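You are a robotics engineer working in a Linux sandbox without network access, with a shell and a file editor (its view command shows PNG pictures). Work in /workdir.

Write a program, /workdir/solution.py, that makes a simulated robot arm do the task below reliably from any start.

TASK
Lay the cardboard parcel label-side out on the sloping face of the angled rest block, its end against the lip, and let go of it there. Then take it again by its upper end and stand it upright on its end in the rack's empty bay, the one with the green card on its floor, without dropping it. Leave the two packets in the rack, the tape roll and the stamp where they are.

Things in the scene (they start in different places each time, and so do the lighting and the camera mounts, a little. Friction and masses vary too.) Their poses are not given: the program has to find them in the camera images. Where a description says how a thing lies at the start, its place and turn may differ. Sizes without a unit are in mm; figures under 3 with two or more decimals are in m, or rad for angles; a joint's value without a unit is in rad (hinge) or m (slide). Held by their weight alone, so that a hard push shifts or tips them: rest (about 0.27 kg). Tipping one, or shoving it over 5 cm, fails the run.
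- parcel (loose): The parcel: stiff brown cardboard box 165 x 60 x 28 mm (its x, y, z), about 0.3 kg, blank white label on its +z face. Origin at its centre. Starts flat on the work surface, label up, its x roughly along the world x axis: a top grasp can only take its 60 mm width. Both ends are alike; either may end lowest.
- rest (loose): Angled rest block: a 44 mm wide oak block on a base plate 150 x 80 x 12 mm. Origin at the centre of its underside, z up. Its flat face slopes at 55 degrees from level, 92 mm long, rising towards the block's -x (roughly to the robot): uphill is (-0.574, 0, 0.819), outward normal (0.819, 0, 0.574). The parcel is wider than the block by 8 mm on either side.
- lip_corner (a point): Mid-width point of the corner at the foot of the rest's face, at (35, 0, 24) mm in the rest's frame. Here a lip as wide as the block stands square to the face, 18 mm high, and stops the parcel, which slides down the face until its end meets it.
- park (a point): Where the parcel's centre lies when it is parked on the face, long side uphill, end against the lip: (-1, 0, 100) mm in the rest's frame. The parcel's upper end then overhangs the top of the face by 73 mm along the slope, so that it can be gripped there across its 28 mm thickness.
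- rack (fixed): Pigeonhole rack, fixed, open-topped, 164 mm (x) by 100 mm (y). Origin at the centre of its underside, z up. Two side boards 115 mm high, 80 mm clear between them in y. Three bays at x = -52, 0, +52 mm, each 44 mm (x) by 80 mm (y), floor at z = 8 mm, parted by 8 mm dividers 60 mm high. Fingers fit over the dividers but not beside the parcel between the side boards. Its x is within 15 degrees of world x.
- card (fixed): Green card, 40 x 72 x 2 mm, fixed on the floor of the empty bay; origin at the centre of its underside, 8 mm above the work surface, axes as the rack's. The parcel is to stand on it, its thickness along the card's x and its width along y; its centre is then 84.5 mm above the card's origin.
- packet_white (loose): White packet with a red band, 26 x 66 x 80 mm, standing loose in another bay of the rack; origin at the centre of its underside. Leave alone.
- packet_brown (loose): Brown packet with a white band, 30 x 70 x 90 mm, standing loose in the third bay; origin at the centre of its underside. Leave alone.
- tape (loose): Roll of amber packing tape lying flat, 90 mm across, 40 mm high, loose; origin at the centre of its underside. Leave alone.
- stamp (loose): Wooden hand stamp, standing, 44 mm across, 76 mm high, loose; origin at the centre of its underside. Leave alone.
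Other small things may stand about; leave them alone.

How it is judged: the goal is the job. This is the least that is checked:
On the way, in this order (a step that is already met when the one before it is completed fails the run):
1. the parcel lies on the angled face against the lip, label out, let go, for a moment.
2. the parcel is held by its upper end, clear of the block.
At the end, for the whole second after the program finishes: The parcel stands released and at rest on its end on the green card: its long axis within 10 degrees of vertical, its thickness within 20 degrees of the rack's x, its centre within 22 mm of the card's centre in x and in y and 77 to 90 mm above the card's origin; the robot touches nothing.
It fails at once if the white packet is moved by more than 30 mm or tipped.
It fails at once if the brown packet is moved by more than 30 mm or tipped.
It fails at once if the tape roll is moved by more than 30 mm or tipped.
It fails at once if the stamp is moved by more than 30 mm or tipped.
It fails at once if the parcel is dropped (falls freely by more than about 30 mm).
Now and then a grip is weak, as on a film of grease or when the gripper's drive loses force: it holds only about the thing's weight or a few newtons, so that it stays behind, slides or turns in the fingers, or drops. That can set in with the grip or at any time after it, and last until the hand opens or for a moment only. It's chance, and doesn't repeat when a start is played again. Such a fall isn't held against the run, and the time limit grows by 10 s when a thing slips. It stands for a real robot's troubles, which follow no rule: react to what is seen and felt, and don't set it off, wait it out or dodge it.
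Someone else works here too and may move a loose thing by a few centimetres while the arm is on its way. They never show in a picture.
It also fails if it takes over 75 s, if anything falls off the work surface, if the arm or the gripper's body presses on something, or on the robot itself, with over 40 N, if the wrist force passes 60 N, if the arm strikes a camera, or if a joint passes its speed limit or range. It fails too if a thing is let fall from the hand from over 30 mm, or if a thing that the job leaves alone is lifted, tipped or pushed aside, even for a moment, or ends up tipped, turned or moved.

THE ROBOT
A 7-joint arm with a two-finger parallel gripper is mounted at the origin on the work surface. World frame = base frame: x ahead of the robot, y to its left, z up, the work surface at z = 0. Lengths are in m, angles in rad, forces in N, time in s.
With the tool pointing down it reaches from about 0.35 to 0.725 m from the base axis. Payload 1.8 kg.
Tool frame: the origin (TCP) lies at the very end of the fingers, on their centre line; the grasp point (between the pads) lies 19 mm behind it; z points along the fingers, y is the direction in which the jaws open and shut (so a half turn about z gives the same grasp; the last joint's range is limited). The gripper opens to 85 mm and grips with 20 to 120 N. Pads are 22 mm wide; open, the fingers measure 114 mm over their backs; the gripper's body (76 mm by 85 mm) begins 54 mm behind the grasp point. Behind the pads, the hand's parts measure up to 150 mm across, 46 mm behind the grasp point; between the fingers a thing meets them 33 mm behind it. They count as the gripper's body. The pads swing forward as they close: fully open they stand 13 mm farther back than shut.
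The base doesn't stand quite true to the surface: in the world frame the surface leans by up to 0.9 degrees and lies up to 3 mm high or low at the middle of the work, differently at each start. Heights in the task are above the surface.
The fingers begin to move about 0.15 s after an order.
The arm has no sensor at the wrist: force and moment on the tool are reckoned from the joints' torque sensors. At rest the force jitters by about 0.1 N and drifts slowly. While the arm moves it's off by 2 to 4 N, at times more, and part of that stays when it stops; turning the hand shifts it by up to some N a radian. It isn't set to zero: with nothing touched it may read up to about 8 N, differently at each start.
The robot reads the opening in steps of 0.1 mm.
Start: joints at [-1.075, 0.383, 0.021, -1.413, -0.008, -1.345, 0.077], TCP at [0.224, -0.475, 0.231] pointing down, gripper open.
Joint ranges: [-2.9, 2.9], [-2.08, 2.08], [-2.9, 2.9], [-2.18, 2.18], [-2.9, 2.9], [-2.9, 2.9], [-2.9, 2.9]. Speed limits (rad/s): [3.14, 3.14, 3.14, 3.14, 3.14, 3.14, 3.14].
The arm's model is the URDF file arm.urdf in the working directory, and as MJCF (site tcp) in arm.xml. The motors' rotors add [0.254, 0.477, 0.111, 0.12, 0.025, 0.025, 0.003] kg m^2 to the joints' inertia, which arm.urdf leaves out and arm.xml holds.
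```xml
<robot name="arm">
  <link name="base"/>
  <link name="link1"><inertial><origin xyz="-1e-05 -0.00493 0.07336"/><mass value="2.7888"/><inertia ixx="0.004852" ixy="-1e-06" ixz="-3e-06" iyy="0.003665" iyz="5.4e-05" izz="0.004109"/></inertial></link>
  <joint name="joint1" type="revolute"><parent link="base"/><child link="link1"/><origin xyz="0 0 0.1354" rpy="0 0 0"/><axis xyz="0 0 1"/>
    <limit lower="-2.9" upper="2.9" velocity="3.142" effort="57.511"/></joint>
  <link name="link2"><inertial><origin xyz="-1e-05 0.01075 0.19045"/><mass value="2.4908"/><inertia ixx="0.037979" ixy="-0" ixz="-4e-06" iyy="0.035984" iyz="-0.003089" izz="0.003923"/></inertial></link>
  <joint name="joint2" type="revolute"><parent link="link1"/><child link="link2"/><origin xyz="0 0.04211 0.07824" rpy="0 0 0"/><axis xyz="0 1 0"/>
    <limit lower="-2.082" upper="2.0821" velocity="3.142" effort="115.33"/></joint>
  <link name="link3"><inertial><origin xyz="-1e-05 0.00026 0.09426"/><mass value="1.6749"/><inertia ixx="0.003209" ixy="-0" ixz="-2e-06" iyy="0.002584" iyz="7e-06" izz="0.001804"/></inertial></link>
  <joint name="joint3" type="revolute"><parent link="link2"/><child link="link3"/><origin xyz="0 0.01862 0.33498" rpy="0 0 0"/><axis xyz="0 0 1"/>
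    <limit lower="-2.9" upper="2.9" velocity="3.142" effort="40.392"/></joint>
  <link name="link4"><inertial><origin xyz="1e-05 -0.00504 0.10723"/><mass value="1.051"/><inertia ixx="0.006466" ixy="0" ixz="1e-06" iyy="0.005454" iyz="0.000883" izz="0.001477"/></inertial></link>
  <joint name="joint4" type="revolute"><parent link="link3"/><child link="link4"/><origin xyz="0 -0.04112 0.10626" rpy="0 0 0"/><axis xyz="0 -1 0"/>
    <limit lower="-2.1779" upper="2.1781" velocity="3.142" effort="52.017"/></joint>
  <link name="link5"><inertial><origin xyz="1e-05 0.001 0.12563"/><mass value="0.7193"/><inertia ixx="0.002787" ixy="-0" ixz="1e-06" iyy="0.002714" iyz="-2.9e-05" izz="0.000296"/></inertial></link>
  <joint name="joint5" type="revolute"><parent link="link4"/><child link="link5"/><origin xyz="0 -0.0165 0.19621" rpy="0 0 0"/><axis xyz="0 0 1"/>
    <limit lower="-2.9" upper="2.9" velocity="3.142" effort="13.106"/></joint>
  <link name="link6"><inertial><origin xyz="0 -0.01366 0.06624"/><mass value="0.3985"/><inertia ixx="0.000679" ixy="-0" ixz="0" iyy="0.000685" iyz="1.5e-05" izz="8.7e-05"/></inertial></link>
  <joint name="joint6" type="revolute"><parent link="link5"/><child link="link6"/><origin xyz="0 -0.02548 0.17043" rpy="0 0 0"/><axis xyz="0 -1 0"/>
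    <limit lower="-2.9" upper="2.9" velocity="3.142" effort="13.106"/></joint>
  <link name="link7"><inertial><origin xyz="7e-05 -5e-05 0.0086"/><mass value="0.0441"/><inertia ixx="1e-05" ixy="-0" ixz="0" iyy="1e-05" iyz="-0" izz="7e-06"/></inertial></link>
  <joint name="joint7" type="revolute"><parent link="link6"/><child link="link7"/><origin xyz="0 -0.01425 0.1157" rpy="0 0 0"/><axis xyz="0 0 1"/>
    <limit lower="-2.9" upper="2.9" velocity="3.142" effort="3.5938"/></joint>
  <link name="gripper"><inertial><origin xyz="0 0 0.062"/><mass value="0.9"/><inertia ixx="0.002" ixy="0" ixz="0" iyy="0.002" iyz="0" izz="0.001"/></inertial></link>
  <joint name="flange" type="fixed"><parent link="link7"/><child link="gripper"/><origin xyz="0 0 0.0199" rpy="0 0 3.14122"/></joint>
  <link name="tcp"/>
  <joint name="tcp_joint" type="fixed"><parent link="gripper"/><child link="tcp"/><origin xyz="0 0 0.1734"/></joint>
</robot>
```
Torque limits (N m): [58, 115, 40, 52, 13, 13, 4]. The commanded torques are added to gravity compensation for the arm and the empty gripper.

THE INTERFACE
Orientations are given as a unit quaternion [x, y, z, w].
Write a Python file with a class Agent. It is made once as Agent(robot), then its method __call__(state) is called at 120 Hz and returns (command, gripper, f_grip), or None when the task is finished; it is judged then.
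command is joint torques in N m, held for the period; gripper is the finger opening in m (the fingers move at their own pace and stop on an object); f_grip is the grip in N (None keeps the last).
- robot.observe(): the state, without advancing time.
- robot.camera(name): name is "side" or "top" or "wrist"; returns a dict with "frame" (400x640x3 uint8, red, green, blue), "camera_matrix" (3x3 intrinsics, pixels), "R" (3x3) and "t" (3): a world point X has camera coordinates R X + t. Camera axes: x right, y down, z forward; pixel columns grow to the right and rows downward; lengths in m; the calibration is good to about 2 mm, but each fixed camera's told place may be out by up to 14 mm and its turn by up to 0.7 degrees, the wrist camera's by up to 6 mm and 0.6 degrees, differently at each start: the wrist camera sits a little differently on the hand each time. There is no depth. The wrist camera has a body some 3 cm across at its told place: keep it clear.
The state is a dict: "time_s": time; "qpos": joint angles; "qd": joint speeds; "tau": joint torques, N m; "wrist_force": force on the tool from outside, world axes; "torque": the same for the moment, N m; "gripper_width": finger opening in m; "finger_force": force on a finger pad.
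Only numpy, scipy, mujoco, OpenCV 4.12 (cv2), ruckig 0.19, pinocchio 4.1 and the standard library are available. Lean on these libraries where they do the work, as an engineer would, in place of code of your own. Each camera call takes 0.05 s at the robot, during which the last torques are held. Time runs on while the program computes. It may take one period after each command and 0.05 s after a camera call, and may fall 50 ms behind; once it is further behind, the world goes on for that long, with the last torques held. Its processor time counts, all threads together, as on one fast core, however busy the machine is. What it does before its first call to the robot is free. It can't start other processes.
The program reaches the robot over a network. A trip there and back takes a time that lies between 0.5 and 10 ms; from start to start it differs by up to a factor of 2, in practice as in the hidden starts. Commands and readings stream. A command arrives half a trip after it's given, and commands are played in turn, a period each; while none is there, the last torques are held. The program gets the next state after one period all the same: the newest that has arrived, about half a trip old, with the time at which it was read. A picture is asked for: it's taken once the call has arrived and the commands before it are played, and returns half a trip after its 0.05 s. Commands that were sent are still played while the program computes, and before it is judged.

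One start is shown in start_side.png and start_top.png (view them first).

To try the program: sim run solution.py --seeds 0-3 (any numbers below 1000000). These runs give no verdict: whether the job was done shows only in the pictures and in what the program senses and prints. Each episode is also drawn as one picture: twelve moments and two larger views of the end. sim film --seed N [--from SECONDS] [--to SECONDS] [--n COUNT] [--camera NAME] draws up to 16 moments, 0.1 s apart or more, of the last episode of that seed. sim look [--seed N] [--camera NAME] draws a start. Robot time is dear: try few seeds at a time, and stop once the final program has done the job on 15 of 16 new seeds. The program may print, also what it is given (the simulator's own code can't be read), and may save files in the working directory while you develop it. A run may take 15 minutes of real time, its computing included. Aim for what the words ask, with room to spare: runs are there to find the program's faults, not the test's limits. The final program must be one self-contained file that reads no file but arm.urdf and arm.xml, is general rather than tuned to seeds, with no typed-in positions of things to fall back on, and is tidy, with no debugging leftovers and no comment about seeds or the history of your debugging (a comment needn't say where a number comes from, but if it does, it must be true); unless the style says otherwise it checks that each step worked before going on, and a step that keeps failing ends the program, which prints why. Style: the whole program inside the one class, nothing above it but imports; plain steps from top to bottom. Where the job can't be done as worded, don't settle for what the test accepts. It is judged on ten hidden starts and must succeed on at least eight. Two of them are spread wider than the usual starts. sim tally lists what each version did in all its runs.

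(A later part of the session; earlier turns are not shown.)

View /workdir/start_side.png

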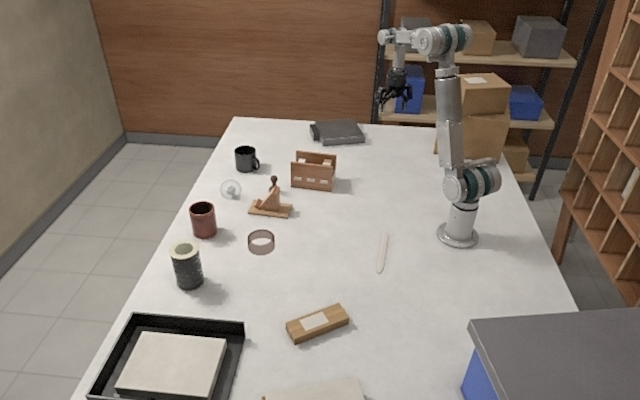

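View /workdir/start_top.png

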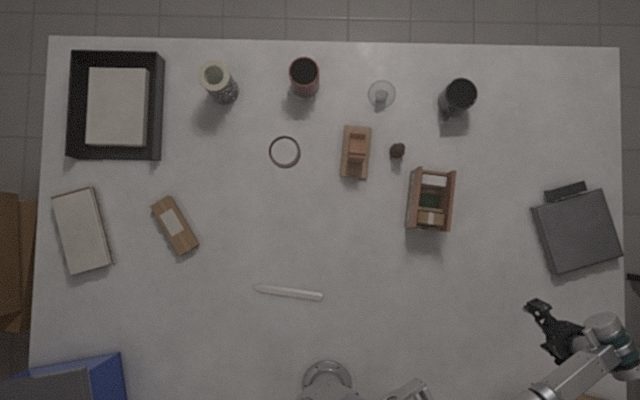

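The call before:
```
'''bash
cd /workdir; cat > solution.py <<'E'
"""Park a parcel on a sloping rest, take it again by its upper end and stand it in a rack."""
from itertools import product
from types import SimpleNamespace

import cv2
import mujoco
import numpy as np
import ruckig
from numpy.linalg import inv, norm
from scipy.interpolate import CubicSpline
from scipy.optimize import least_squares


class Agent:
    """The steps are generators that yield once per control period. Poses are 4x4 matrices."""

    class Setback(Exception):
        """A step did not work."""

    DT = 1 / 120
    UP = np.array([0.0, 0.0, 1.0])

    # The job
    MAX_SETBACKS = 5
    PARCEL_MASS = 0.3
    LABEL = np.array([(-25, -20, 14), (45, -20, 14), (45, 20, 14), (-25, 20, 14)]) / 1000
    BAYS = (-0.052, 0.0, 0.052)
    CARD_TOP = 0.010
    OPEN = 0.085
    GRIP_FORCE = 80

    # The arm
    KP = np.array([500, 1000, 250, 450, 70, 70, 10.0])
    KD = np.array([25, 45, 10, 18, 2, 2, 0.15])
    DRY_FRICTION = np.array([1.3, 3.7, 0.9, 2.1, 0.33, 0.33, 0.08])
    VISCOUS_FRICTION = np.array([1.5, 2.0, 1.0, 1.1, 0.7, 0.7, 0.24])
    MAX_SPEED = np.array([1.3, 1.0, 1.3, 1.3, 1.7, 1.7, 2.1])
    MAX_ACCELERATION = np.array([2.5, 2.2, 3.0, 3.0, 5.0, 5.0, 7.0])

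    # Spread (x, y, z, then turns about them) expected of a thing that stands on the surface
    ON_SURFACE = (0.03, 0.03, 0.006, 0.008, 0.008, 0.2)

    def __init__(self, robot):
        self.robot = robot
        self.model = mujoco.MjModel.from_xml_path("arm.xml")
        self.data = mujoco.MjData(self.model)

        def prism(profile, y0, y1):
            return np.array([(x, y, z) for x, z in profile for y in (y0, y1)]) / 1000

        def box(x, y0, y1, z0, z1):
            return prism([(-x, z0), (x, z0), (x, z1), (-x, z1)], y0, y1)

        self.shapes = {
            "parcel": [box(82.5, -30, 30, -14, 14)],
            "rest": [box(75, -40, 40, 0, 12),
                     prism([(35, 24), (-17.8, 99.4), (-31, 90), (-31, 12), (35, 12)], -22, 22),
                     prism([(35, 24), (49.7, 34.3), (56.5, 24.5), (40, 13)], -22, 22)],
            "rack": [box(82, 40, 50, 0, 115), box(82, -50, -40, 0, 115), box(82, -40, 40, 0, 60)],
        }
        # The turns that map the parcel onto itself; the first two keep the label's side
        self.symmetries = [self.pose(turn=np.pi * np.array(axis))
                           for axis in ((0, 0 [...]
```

```text
[0.58 0.52 0.64] [ 40. -20. -53.] [25.   1.4 -0.1  0.4 30.  -0.  -0.  -0.4] t 30.4 ct 0.11 clr 0.024@9 lp 0.130 bend 0.29 room 0.21 
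[0.62 0.54 0.58] [ 26.  23. -31.] [25.   1.  -0.1  0.4 10.   0.4 -0.  -0.1] t 29.7 ct 0.07 clr 0.030@9 lp 0.130 bend 0.34 room 0.23 
[0.51 0.61 0.55] [ 11. -13. -57.] [30.   1.7 -0.1  0.5 20.  -0.3 -0.1 -0.3] t 30.5 ct 0.08 clr 0.026@9 lp 0.130 bend 0.31 room 0.25 
[0.65 0.55 0.53] [ 28.   2. -25.] [15.   0.7 -0.   0.3 30.   0.5 -0.  -0.4] t 30.5 ct 0.12 clr 0.003@9 lp 0.098 bend 0.34 room 0.22 
[0.66 0.57 0.64] [ 26.  -9. -29.] [25.   0.9 -0.1  0.4 20.   2.5 -1.1  0.3] t 31.3 ct 0.08 clr 0.026@9 lp 0.130 bend 0.36 room 0.24 
[0.56 0.5  0.59] [-47.  -8.  -1.] [25.   0.1 -0.   0.4 60.   0.  -0.1 -0.7] t 31.9 ct 0.14 clr 0.000@9 lp 0.008 bend 0.35 room 0.20 
[0.53 0.45 0.69] [-37. -15.  79.] [25.  -1.6  0.1  0.4 60.   0.1 -0.  -0.7] t 32.2 ct 0.13 clr 0.030@9 lp 0.130 bend 0.25 room 0.22 
[0.62 0.45 0.58] [ 37. -14. -53.] [25.   1.5 -0.1  0.4 60.   0.1 -0.1 -0.7] t 30.6 ct 0.18 clr 0.019@9 lp 0.127 bend 0.30 room 0.22 
[0.56 0.65 0.49] [-54.  15.  37.] [40.   2.4 -0.7  0.6  0.   1.   0.   0. ] t 32.8 ct 0.19 clr 0.014@6 lp 0.098 bend 0.31 room 0.33 
[0.61 0.64 0.49] [-14.  20.  15.] [35.   2.7 -0.7  0.6  0.   0.8  0.   0. ] t 32.5 ct 0.17 clr 0.024@9 lp 0.111 bend 0.31 room 0.21 
[0.55 0.62 0.44] [ 53. -21. -48.] [30.  -2.5  0.   0.5 10.  -0.3 -0.1 -0.1] t 32.1 ct 0.08 clr 0.025@9 lp 0.125 bend 0.32 room 0.26 
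[0.52 0.46 0.64] [-50.  -1.  52.] [25.  -1.2  0.1  0.4 60.   0.1 -0.  -0.7] t 32.2 ct 0.20 clr 0.024@9 lp 0.130 bend 0.40 room 0.15 
[0.57 0.63 0.49] [ 31. -18. -38.] [35.  -2.6  0.   0.6  0.  -0.6 -0.1 -0. ] t 32.2 ct 0.09 clr 0.026@9 lp 0.119 bend 0.36 room 0.21 
[0.63 0.62 0.57] [  9. -12. -37.] [35.  -2.6  0.1  0.6 20.  -0.3 -0.1 -0.3] t 31.8 ct 0.18 clr 0.030@9 lp 0.123 bend 0.31 room 0.27 
[0.66 0.5  0.47] [-30.  20. -14.] [25.  -2.6  0.7  0.4 30.   0.2 -0.  -0.4] t 33.0 ct 0.23 clr 0.023@6 lp 0.123 bend 0.28 room 0.29 
[0.51 0.66 0.53] [-40.  -8.  38.] [40.   2.4 -0.7  0.6  0.   2.1 -0.1  0. ] t 32.3 ct 0.17 clr 0.020@9 lp 0.102 bend 0.34 room 0.27 
[0.61 0.66 0.69] [53. -7. -4.] [40.   0.2 -0.2  0.6  0.   2.1 -0.1 -0. ] t 30.9 ct 0.13 clr 0.026@9 lp 0.124 bend 0.33 room 0.28 
[0.56 0.56 0.61] [-30.  -7.  50.] [25.  -1.2  0.   0.4 20.   2.4 -1.2  0.3] t 32.8 ct 0.10 clr 0.018@9 lp 0.130 bend 0.37 room 0.21 
[0.64 0.46 0.54] [-35. -24.  38.] [25.  -1.1  0.   0.4 40.   0.1 -0.  -0.5] t 31.9 ct 0.12 clr 0.000@9 lp 0.062 bend 0.30 room 0.21 
[0.62 0.62 0.57] [-32. -16.  47.] [30.   2.5 -0.   0.5 10.  -0.4 -0.1 -0.1] t 32.5 ct 0.08 clr 0.029@9 lp 0.130 bend 0.32 room 0.24 
[0.56 0.47 0.65] [-7. -2. 32.] [25.  -0.8  0.   0.4 60.   0.1 -0.  -0.7] t 31.3 ct 0.12 clr 0.029@9 lp 0.130 bend 0.30 room 0.16 
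[0.57 0.5  0.58] [-45. -28.  30.] [25.  -0.8  0.   0.4 30.   0.  -0.  -0.4] t 32.0 ct 0.08 clr 0.000@9 lp 0.085 bend 0.30 room 0.26 
[0.59 0.64 0.57] [-29.   2.  -9.] [35.  -2.7  0.7  0.6  0.   1.6 -0.   0. ] t 33.3 ct 0.13 clr 0.024@9 lp 0.113 bend 0.34 room 0.21 
[0.6  0.61 0.47] [ 16. -15. -48.] [30.  -2.5  0.   0.5 10.  -0.4 -0.1 -0.1] t 31.7 ct 0.07 clr 0.026@9 lp 0.126 bend 0.32 room 0.21 
[0.65 0.46 0.46] [ 25.  -8. -59.] [25.  -2.4  0.   0.4 60.   0.1 -0.1 -0.7] t 32.0 ct 0.14 clr 0.024@9 lp 0.130 bend 0.28 room 0.14 
[0.57 0.64 0.48] [ 42.   8. -26.] [35.  -2.4  0.7  0.6  0.   1.3  0.   0. ] t 31.7 ct 0.10 clr 0.026@9 lp 0.106 bend 0.33 room 0.25 
[0.43 0.57 0.61] [-40.   7.  12.] [25.  -0.3  0.   0.4 20.   0.6 -0.  -0.3] t 31.6 ct 0.06 clr 0.000@9 lp 0.106 bend 0.32 room 0.24 
[0.47 0.68 0.47] [ 26.  -2. -60.] [45.  -2.4  0.1  0.7  0.   1.8 -0.1  0. ] t 31.3 ct 0.12 clr 0.022@9 lp 0.097 bend 0.32 room 0.32 
[0.56 0.61 0.62] [46. -9.  4.] [30.  -0.  -0.   0.5 20.  -0.4 -0.1 -0.3] t 30.3 ct 0.10 clr 0.025@9 lp 0.130 bend 0.32 room 0.21 
[0.44 0.63 0.45] [ 35. -18. -14.] [35.  -2.6  0.7  0.6 10.  -0.4 -0.1 -0.1] t 31.8 ct 0.11 clr 0.025@9 lp 0.106 bend 0.34 room 0.24 
[0.67 0.65 0.55] [-43.   7.  26.] [35.   2.5 -0.7  0.6 10.   0.9  0.  -0.1] t 32.6 ct 0.15 clr 0.030@9 lp 0.116 bend 0.30 room 0.32 
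[0.62 0.6  0.62] [33.  8.  7.] [30.  -0.1  0.   0.5 10.   0.9 -0.  -0.1] t 30.9 ct 0.06 clr 0.024@9 lp 0.130 bend 0.32 room 0.25 
[0.67 0.47 0.51] [-35. -13.  33.] [15.  -0.7  0.   0.3 50.   0.  -0.  -0.6] t 31.9 ct 0.16 clr 0.000@9 lp 0.036 bend 0.33 room 0.17 
[0.62 0.6  0.62] [ 38. -11. -51.] [30.   1.5 -0.1  0.5 20.  -0.3 -0.1 -0.3] t 30.6 ct 0.08 clr 0.029@9 lp 0.130 bend 0.29 room 0.21 
[0.43 0.48 0.47] [-21.   7.  64.] [25.   2.4 -0.   0.4 40.   0.2 -0.  -0.5] t 32.7 ct 0.11 clr 0.000@9 lp 0.078 bend 0.28 room 0.19 
[0.48 0.43 0.62] [-32.  22. -11.] [25.   0.4 -0.1  0.4 40.   0.  -0.  -0.5] t 31.8 ct 0.08 clr 0.024@9 lp 0.130 bend 0.32 room 0.25 
[0.57 0.46 0.7 ] [ 55.  -7. -47.] [25.   1.2 -0.1  0.4 50.   0.  -0.  -0.6] t 31.3 ct 0.13 clr 0.021@9 lp 0.118 bend 0.33 room 0.04 
[0.63 0.53 0.6 ] [ 24.  -4. -20.] [25.   0.7 -0.1  0.4 50.   0.3  0.  -0.6] t 30.4 ct 0.13 clr 0.000@9 lp 0.044 bend 0.33 room 0.20 
[0.62 0.66 0.59] [-39.   5.   4.] [35.  -0.  -0.   0.6  0.   1.5 -0.  -0. ] t 31.8 ct 0.11 clr 0.024@9 lp 0.129 bend 0.35 room 0.14 
[0.52 0.49 0.66] [-37. -22.  53.] [30.  -1.3  0.1  0.5 40.   0.  -0.  -0.5] t 31.8 ct 0.14 clr 0.000@9 lp 0.060 bend 0.27 room 0.27 
wide
[0.46 0.6  0.49] [-47.   1.  -1.] [30.  -2.8  0.7  0.5 20.   0.8 -0.  -0.3] t 32.9 ct 0.17 clr 0.019@6 lp 0.114 bend 0.32 room 0.14 
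[0.69 0.6  0.41] [ 37.   1. -53.] [30.  -2.5  0.   0.5 20.   0.8 -0.  -0.3] t 32.4 ct 0.09 clr 0.013@9 lp 0.123 bend 0.32 room 0.25 
[0.44 0.69 0.56] [-54.  27.  37.] [45.   2.7 -0.   0.7  0.   0.6  0.   0. ] t 33.0 ct 0.20 clr 0.018@9 lp 0.106 bend 0.33 room 0.16 
[0.62 0.42 0.5 ] [-14.  -7.  15.] [10.  -0.2  0.   0.2 60.   0.1 -0.  -0.7] t 31.9 ct 0.26 clr 0.000@9 lp 0.029 bend 0.34 room 0.04 
[0.62 0.69 0.49] [-40.  10.  38.] [45.   2.4 -0.7  0.7  0.   1.2  0.   0. ] t 32.4 ct 0.13 clr 0.008@6 lp 0.087 bend 0.31 room 0.39 
[0.49 0.57 0.55] [ 25. -27. -59.] [25.   1.6 -0.1  0.4 20.  -0.1 -0.  -0.3] t 30.6 ct 0.05 clr 0.005@9 lp 0.107 bend 0.30 room 0.30 
[0.58 0.53 0.43] [ 26.  12. -60.] [25.  -2.4  0.   0.4 30.   0.3 -0.  -0.4] t 31.3 ct 0.08 clr 0.000@9 lp 0.090 bend 0.29 room 0.27 
[0.43 0.47 0.42] [-43.  21.  26.] [25.   2.5 -0.7  0.4 30.   0.2 -0.  -0.4] t 32.8 ct 0.19 clr 0.007@9 lp 0.104 bend 0.29 room 0.24 
[0.54 0.5  0.63] [ 55.  -7. -47.] [25.   1.3 -0.1  0.4 30.   2.7 -1.2  0.4] t 32.7 ct 0.18 clr 0.011@9 lp 0.115 bend 0.41 room 0.13 
[0.49 0.64 0.47] [-34.  23.  78.] [35.  -2.   0.   0.6  0.   0.7  0.  -0. ] t 32.3 ct 0.10 clr 0.017@9 lp 0.127 bend 0.33 room 0.31 
[0.55 0.64 0.48] [ 47.  19. -20.] [35.  -2.5  0.7  0.6  0.   0.8  0.   0. ] t 31.4 ct 0.09 clr 0.020@9 lp 0.106 bend 0.31 room 0.33 
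[0.47 0.56 0.42] [ 31. -13.  -6.] [30.  -2.7  0.7  0.5 30.  -0.2 -0.1 -0.4] t 32.3 ct 0.21 clr 0.000@9 lp 0.096 bend 0.28 room 0.19 
[0.63 0.61 0.5 ] [-25. -12.  37.] [30.   2.4 -0.7  0.5 20.  -0.3 -0.1 -0.3] t 32.4 ct 0.20 clr 0.010@9 lp 0.114 bend 0.28 room 0.23 
[0.42 0.63 0.44] [ 55. -24.  -5.] [35.  -2.7  0.7  0.6 10.  -0.3 -0.1 -0.1] t 32.3 ct 0.12 clr 0.007@9 lp 0.105 bend 0.33 room 0.19 
[0.61 0.43 0.58] [ 52. -19. -20.] [25.   0.7 -0.1  0.4 50.   0.1 -0.  -0.6] t 30.4 ct 0.14 clr 0.015@9 lp 0.121 bend 0.45 room 0.17 
[0.58 0.64 0.6 ] [-18. -23.  57.] [35.  -1.6  0.1  0.6  0.  -0.4 -0.1 -0. ] t 32.2 ct 0.08 clr 0.019@9 lp 0.130 bend 0.34 room 0.27 
[0.48 0.69 0.7 ] [ 14.  23. -41.] [45.   1.6 -0.4  0.7  0.   0.7  0.  -0. ] t 30.4 ct 0.11 clr 0.016@9 lp 0.130 bend 0.32 room 0.44 
[0.62 0.55 0.67] [-32. -20.  21.] [25.  -0.5  0.   0.4 20.  -0.1 -0.  -0.3] t 32.0 ct 0.06 clr 0.007@9 lp 0.112 bend 0.30 room 0.19 
[0.51 0.45 0.71] [-47.   2.  67.] [25.  -1.4  0.1  0.4 60.   0.1 -0.  -0.7] t 32.9 ct 0.12 clr 0.007@9 lp 0.086 bend 0.29 room 0.19 
[0.47 0.56 0.48] [ 29. -17. -27.] [25.  -2.4  0.7  0.4 30.  -0.1 -0.1 -0.4] t 31.7 ct 0.16 clr 0.000@9 lp 0.095 bend 0.29 room 0.26 
[0.62 0.41 0.65] [-16. -16.  71.] [25.  -1.5  0.1  0.4 60.   0.2 -0.  -0.7] t 32.6 ct 0.18 clr 0.000@9 lp 0.028 bend 0.27 room 0.16 
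[0.48 0.61 0.66] [ 59.   9. -68.] [30.   1.7 -0.1  0.5 10.   0.8 -0.  -0.1] t 30.0 ct 0.05 clr 0.018@9 lp 0.130 bend 0.31 room 0.27 
[0.57 0.66 0.64] [-21. -12.  44.] [40.  -1.5  0.1  0.6  0.   2.3 -0.2 -0. ] t 32.3 ct 0.16 clr 0.020@9 lp 0.130 bend 0.34 room 0.28 
[0.56 0.57 0.62] [ 41. -11. -23.] [25.   0.8 -0.1  0.4 30.  -0.2 -0.1 -0.4] t 30.9 ct 0.10 clr 0.007@9 lp 0.106 bend 0.32 room 0.19 
[0.66 0.44 0.54] [ 19.  12. -60.] [25.   1.6 -0.1  0.4 50.   0.1 -0.  -0.6] t 31.4 ct 0.18 clr 0.000@9 lp 0.051 bend 0.30 room 0.23 
[0.64 0.69 0.55] [-20.  10.  68.] [45.  -2.   0.1  0.7  0.   1.2  0.  -0. ] t 31.9 ct 0.17 clr 0.012@6 lp 0.112 bend 0.31 room 0.39 
[0.52 0.5  0.66] [-47. -17.  -1.] [25.   0.1 -0.   0.4 40.  -0.  -0.  -0.5] t 31.6 ct 0.14 clr 0.000@9 lp 0.062 bend 0.29 room 0.21 
[0.6  0.48 0.62] [-37.  -9.  79.] [25.  -1.7  0.1  0.4 60.   0.1 -0.1 -0.7] t 32.6 ct 0.24 clr 0.000@9 lp 0.011 bend 0.27 room 0.20 
[0.54 0.68 0.49] [-14.   5.  15.] [45.   2.7 -0.7  0.7  0.   1.5 -0.   0. ] t 32.4 ct 0.20 clr 0.012@6 lp 0.091 bend 0.31 room 0.18 
[0.67 0.5  0.72] [ 53. -17. -48.] [25.   1.2 -0.1  0.4 40.   0.  -0.  -0.5] t 31.1 ct 0.15 clr 0.020@9 lp 0.122 bend 0.27 room 0.20 
[0.69 0.48 0.62] [-50.  -7.  52.] [25.  -1.2  0.   0.4 60.   0.1 -0.1 -0.7] t 32.4 ct 0.17 clr 0.000@9 lp 0.005 bend 0.42 room 0.14 
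[0.59 0.45 0.53] [ 31. -16. -38.] [25.  -2.6  0.   0.4 50.   0.1 -0.  -0.6] t 32.9 ct 0.15 clr 0.011@9 lp 0.089 bend 0.27 room 0.15 
[0.49 0.47 0.59] [-32.  21.  47.] [25.  -1.2  0.   0.4 30.   0.2 -0.  -0.4] t 32.2 ct 0.10 clr 0.005@9 lp 0.101 bend 0.29 room 0.25 
[0.69 0.46 0.69] [-29. -11.  -9.] [25.   0.4 -0.   0.4 60.   0.1 -0.1 -0.7] t 32.4 ct 0.19 clr 0.000@9 lp 0.015 bend 0.28 room 0.17 
[0.62 0.47 0.52] [ 25.  -0. -59.] [25.  -2.3  0.   0.4 60.   0.1  0.  -0.7] t 31.9 ct 0.16 clr 0.000@9 lp 0.018 bend 0.29 room 0.18 
[0.41 0.52 0.57] [-40.  21.  12.] [25.  -0.3  0.   0.4 20.   0.3 -0.  -0.3] t 31.5 ct 0.10 clr 0.000@9 lp 0.109 bend 0.33 room 0.24 
[0.44 0.54 0.57] [-35.   1.  33.] [25.  -0.9  0.   0.4 30.   0.5 -0.  -0.4] t 32.0 ct 0.11 clr 0.000@9 lp 0.093 bend 0.33 room 0.18 
[0.68 0.42 0.46] [ 55.  -7. -47.] [25.  -2.5  0.   0.4] t 19.3 ct 0.01 clr 0.047@7 lp 0.130 bend 0.27 room 0.26 no grip on the parcel is within reach
[0.41 0.69 0.62] [ 47.  -8. -20.] [45.   0.6 -0.8  0.7  0.   2.1 -0.1 -0. ] t 31.4 ct 0.13 clr 0.017@9 lp 0.087 bend 0.34 room 0.19 
[0.43 0.59 0.56] [31. -9. -6.] [20.   0.3 -0.   0.3 30.  -0.2 -0.1 -0.4] t 30.8 ct 0.11 clr 0.000@9 lp 0.094 bend 0.34 room 0.22 
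[0.67 0.54 0.7 ] [ 36.  -2. -37.] [25.   1.  -0.1  0.4 40.   0.4 -0.  -0.5] t 30.9 ct 0.11 clr 0.000@9 lp 0.078 bend 0.31 room 0.18 
[0.63 0.61 0.51] [-29. -11.   9.] [30.   2.8 -0.7  0.5 20.  -0.3 -0.1 -0.3] t 33.0 ct 0.20 clr 0.011@9 lp 0.115 bend 0.28 room 0.13 
[0.7  0.53 0.53] [-18. -26.  57.] [25.  -1.4  0.   0.4 40.   0.  -0.1 -0.5] t 32.6 ct 0.30 clr 0.000@9 lp 0.071 bend 0.28 room 0.34 
[0.46 0.67 0.41] [ 14.  -9. -41.] [40.  -2.3  0.8  0.6  0.   2.2 -0.1  0. ] t 31.5 ct 0.14 clr 0.015@9 lp 0.097 bend 0.33 room 0.25 
[0.49 0.55 0.56] [-47.   4.  67.] [25.  -1.6  0.   0.4 30.   0.5 -0.  -0.4] t 32.5 ct 0.11 clr 0.002@9 lp 0.102 bend 0.30 room 0.22 
[0.53 0.66 0.45] [-10. -17.  55.] [40.   2.6 -0.1  0.6  0.   2.5 -0.2  0. ] t 32.0 ct 0.11 clr 0.018@9 lp 0.114 bend 0.34 room 0.19 
[0.44 0.53 0.54] [-16.  -8.  71.] [25.  -1.6  0.   0.4 30.   2.7 -1.1  0.4] t 33.0 ct 0.15 clr 0.009@9 lp 0.123 bend 0.37 room 0.19 
[0.62 0.44 0.6 ] [ 59.  22. -68.] [25.   1.7 -0.1  0.4 30.   0.1 -0.  -0.4] t 30.6 ct 0.15 clr 0.000@9 lp 0.092 bend 0.31 room 0.19 
[0.42 0.67 0.62] [-21.  16.  44.] [40.  -1.5  0.1  0.6  0.   0.9  0.  -0. ] t 32.5 ct 0.21 clr 0.018@9 lp 0.128 bend 0.34 room 0.28 
[0.57 0.49 0.41] [-40. -20.  54.] [25.   2.6 -0.   0.4 40.   0.  -0.  -0.5] t 32.8 ct 0.10 clr 0.000@9 lp 0.061 bend 0.31 room 0.22 
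[0.56 0.47 0.52] [-41. -21. -16.] [15.   0.5 -0.   0.3 40.   0.1 -0.  -0.5] t 31.5 ct 0.12 clr 0.000@9 lp 0.061 bend 0.34 room 0.21 
[0.56 0.51 0.65] [ 42.   3. -60.] [25.   1.5 -0.1  0.4 40.   0.3 -0.  -0.5] t 30.3 ct 0.12 clr 0.000@9 lp 0.064 bend 0.30 room 0.20 
[0.61 0.49 0.57] [-48. -19.  46.] [25.  -1.2  0.   0.4 40.   0.  -0.  -0.5] t 31.9 ct 0.12 clr 0.000@9 lp 0.063 bend 0.28 room 0.21 
[0.59 0.43 0.68] [-50.  15.  17.] [25.  -0.4  0.   0.4 40.   0.1 -0.  -0.5] t 32.3 ct 0.10 clr 0.017@9 lp 0.121 bend 0.33 room 0.18 
[0.44 0.69 0.59] [-25.   1.  -4.] [40.   0.1 -0.4  0.6 10.   1.2  0.  -0.1] t 32.6 ct 0.20 clr 0.004@9 lp 0.118 bend 0.37 room 0.08 
[0.53 0.67 0.43] [ 27.  12. -68.] [40.  -2.4  0.   0.6  0.   1.2  0.   0. ] t 31.2 ct 0.10 clr 0.018@9 lp 0.110 bend 0.31 room 0.29 
[0.69 0.5  0.43] [ 26.  19. -31.] [15.  -2.7  0.   0.3 30.   0.2 -0.  -0.4] t 32.1 ct 0.11 clr 0.000@9 lp 0.089 bend 0.31 room 0.20 
[0.64 0.48 0.42] [ 11.  -2. -57.] [25.  -2.4  0.   0.4 60.   0.1  0.  -0.7] t 32.2 ct 0.11 clr 0.000@9 lp 0.027 bend 0.29 room 0.18 
[0.68 0.52 0.49] [ 26.  -5. -29.] [15.  -2.7  0.   0.3 30.   2.6 -1.2  0.4] t 33.8 ct 0.17 clr 0.020@8 lp 0.129 bend 0.38 room 0.15 
[0.42 0.6  0.54] [-47.  -3.  -1.] [20.   0.1 -0.   0.3 20.   0.9 -0.  -0.3] t 31.9 ct 0.18 clr 0.000@9 lp 0.105 bend 0.37 room 0.18 
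[0.58 0.57 0.55] [-37.  -6.  79.] [25.  -1.7  0.   0.4 20.   2.4 -1.2  0.3] t 32.9 ct 0.10 clr 0.015@9 lp 0.130 bend 0.37 room 0.21 
[0.43 0.5  0.6 ] [-54.  -1.  37.] [25.  -1.   0.   0.4 50.   0.2 -0.  -0.6] t 32.8 ct 0.11 clr 0.000@9 lp 0.093 bend 0.28 room 0.19 
[0.47 0.68 0.48] [ 53.  10. -48.] [45.  -2.5  0.1  0.7  0.   1.2  0.   0. ] t 31.6 ct 0.18 clr 0.018@9 lp 0.097 bend 0.33 room 0.28 
[0.46 0.51 0.64] [-50.  21.  52.] [25.  -1.2  0.   0.4 20.   0.3 -0.  -0.3] t 32.3 ct 0.08 clr 0.014@9 lp 0.114 bend 0.30 room 0.24 
[0.44 0.65 0.56] [-30.  27. -14.] [35.  -2.6  0.7  0.6  0.   0.6  0.   0. ] t 32.9 ct 0.11 clr 0.016@6 lp 0.110 bend 0.33 room 0.28 
[0.62 0.41 0.63] [53. 17. -4.] [25.   0.2 -0.   0.4 50.   0.  -0.  -0.6] t 30.4 ct 0.18 clr 0.000@9 lp 0.035 bend 0.37 room 0.24 
[0.48 0.61 0.62] [ 16.  21. -48.] [30.   1.5 -0.1  0.5  0.   0.7 -0.  -0. ] t 29.8 ct 0.03 clr 0.017@9 lp 0.130 bend 0.32 room 0.27 
[0.45 0.66 0.55] [ 25.  -9. -59.] [40.  -2.3  0.1  0.6  0.   2.2 -0.1  0. ] t 31.5 ct 0.09 clr 0.019@9 lp 0.112 bend 0.33 room 0.28 
[0.55 0.46 0.44] [ 42.  11. -26.] [25.  -2.5  0.7  0.4 40.   0.2 -0.  -0.5] t 31.9 ct 0.13 clr 0.000@9 lp 0.060 bend 0.31 room 0.19 
[0.44 0.51 0.46] [ 46. -12.   4.] [10.   0.  -0.   0.2 50.  -0.  -0.1 -0.6] t 30.2 ct 0.21 clr 0.000@9 lp 0.089 bend 0.36 room 0.13 
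[0.6  0.56 0.56] [33. 27.  7.] [20.  -0.1  0.   0.3 10.   0.3 -0.  -0.1] t 30.3 ct 0.03 clr 0.019@9 lp 0.130 bend 0.33 room 0.26 
[0.47 0.67 0.42] [ 38.  -8. -51.] [40.  -2.6  0.   0.6  0.   2.1 -0.1  0. ] t 31.8 ct 0.12 clr 0.018@9 lp 0.108 bend 0.33 room 0.24 
[0.48 0.62 0.71] [ 55.  -2. -47.] [35.   1.4 -0.1  0.6 10.  -1.9 -0.   0.1] t 30.4 ct 0.13 clr 0.019@9 lp 0.126 bend 0.31 room 0.23 
1
```

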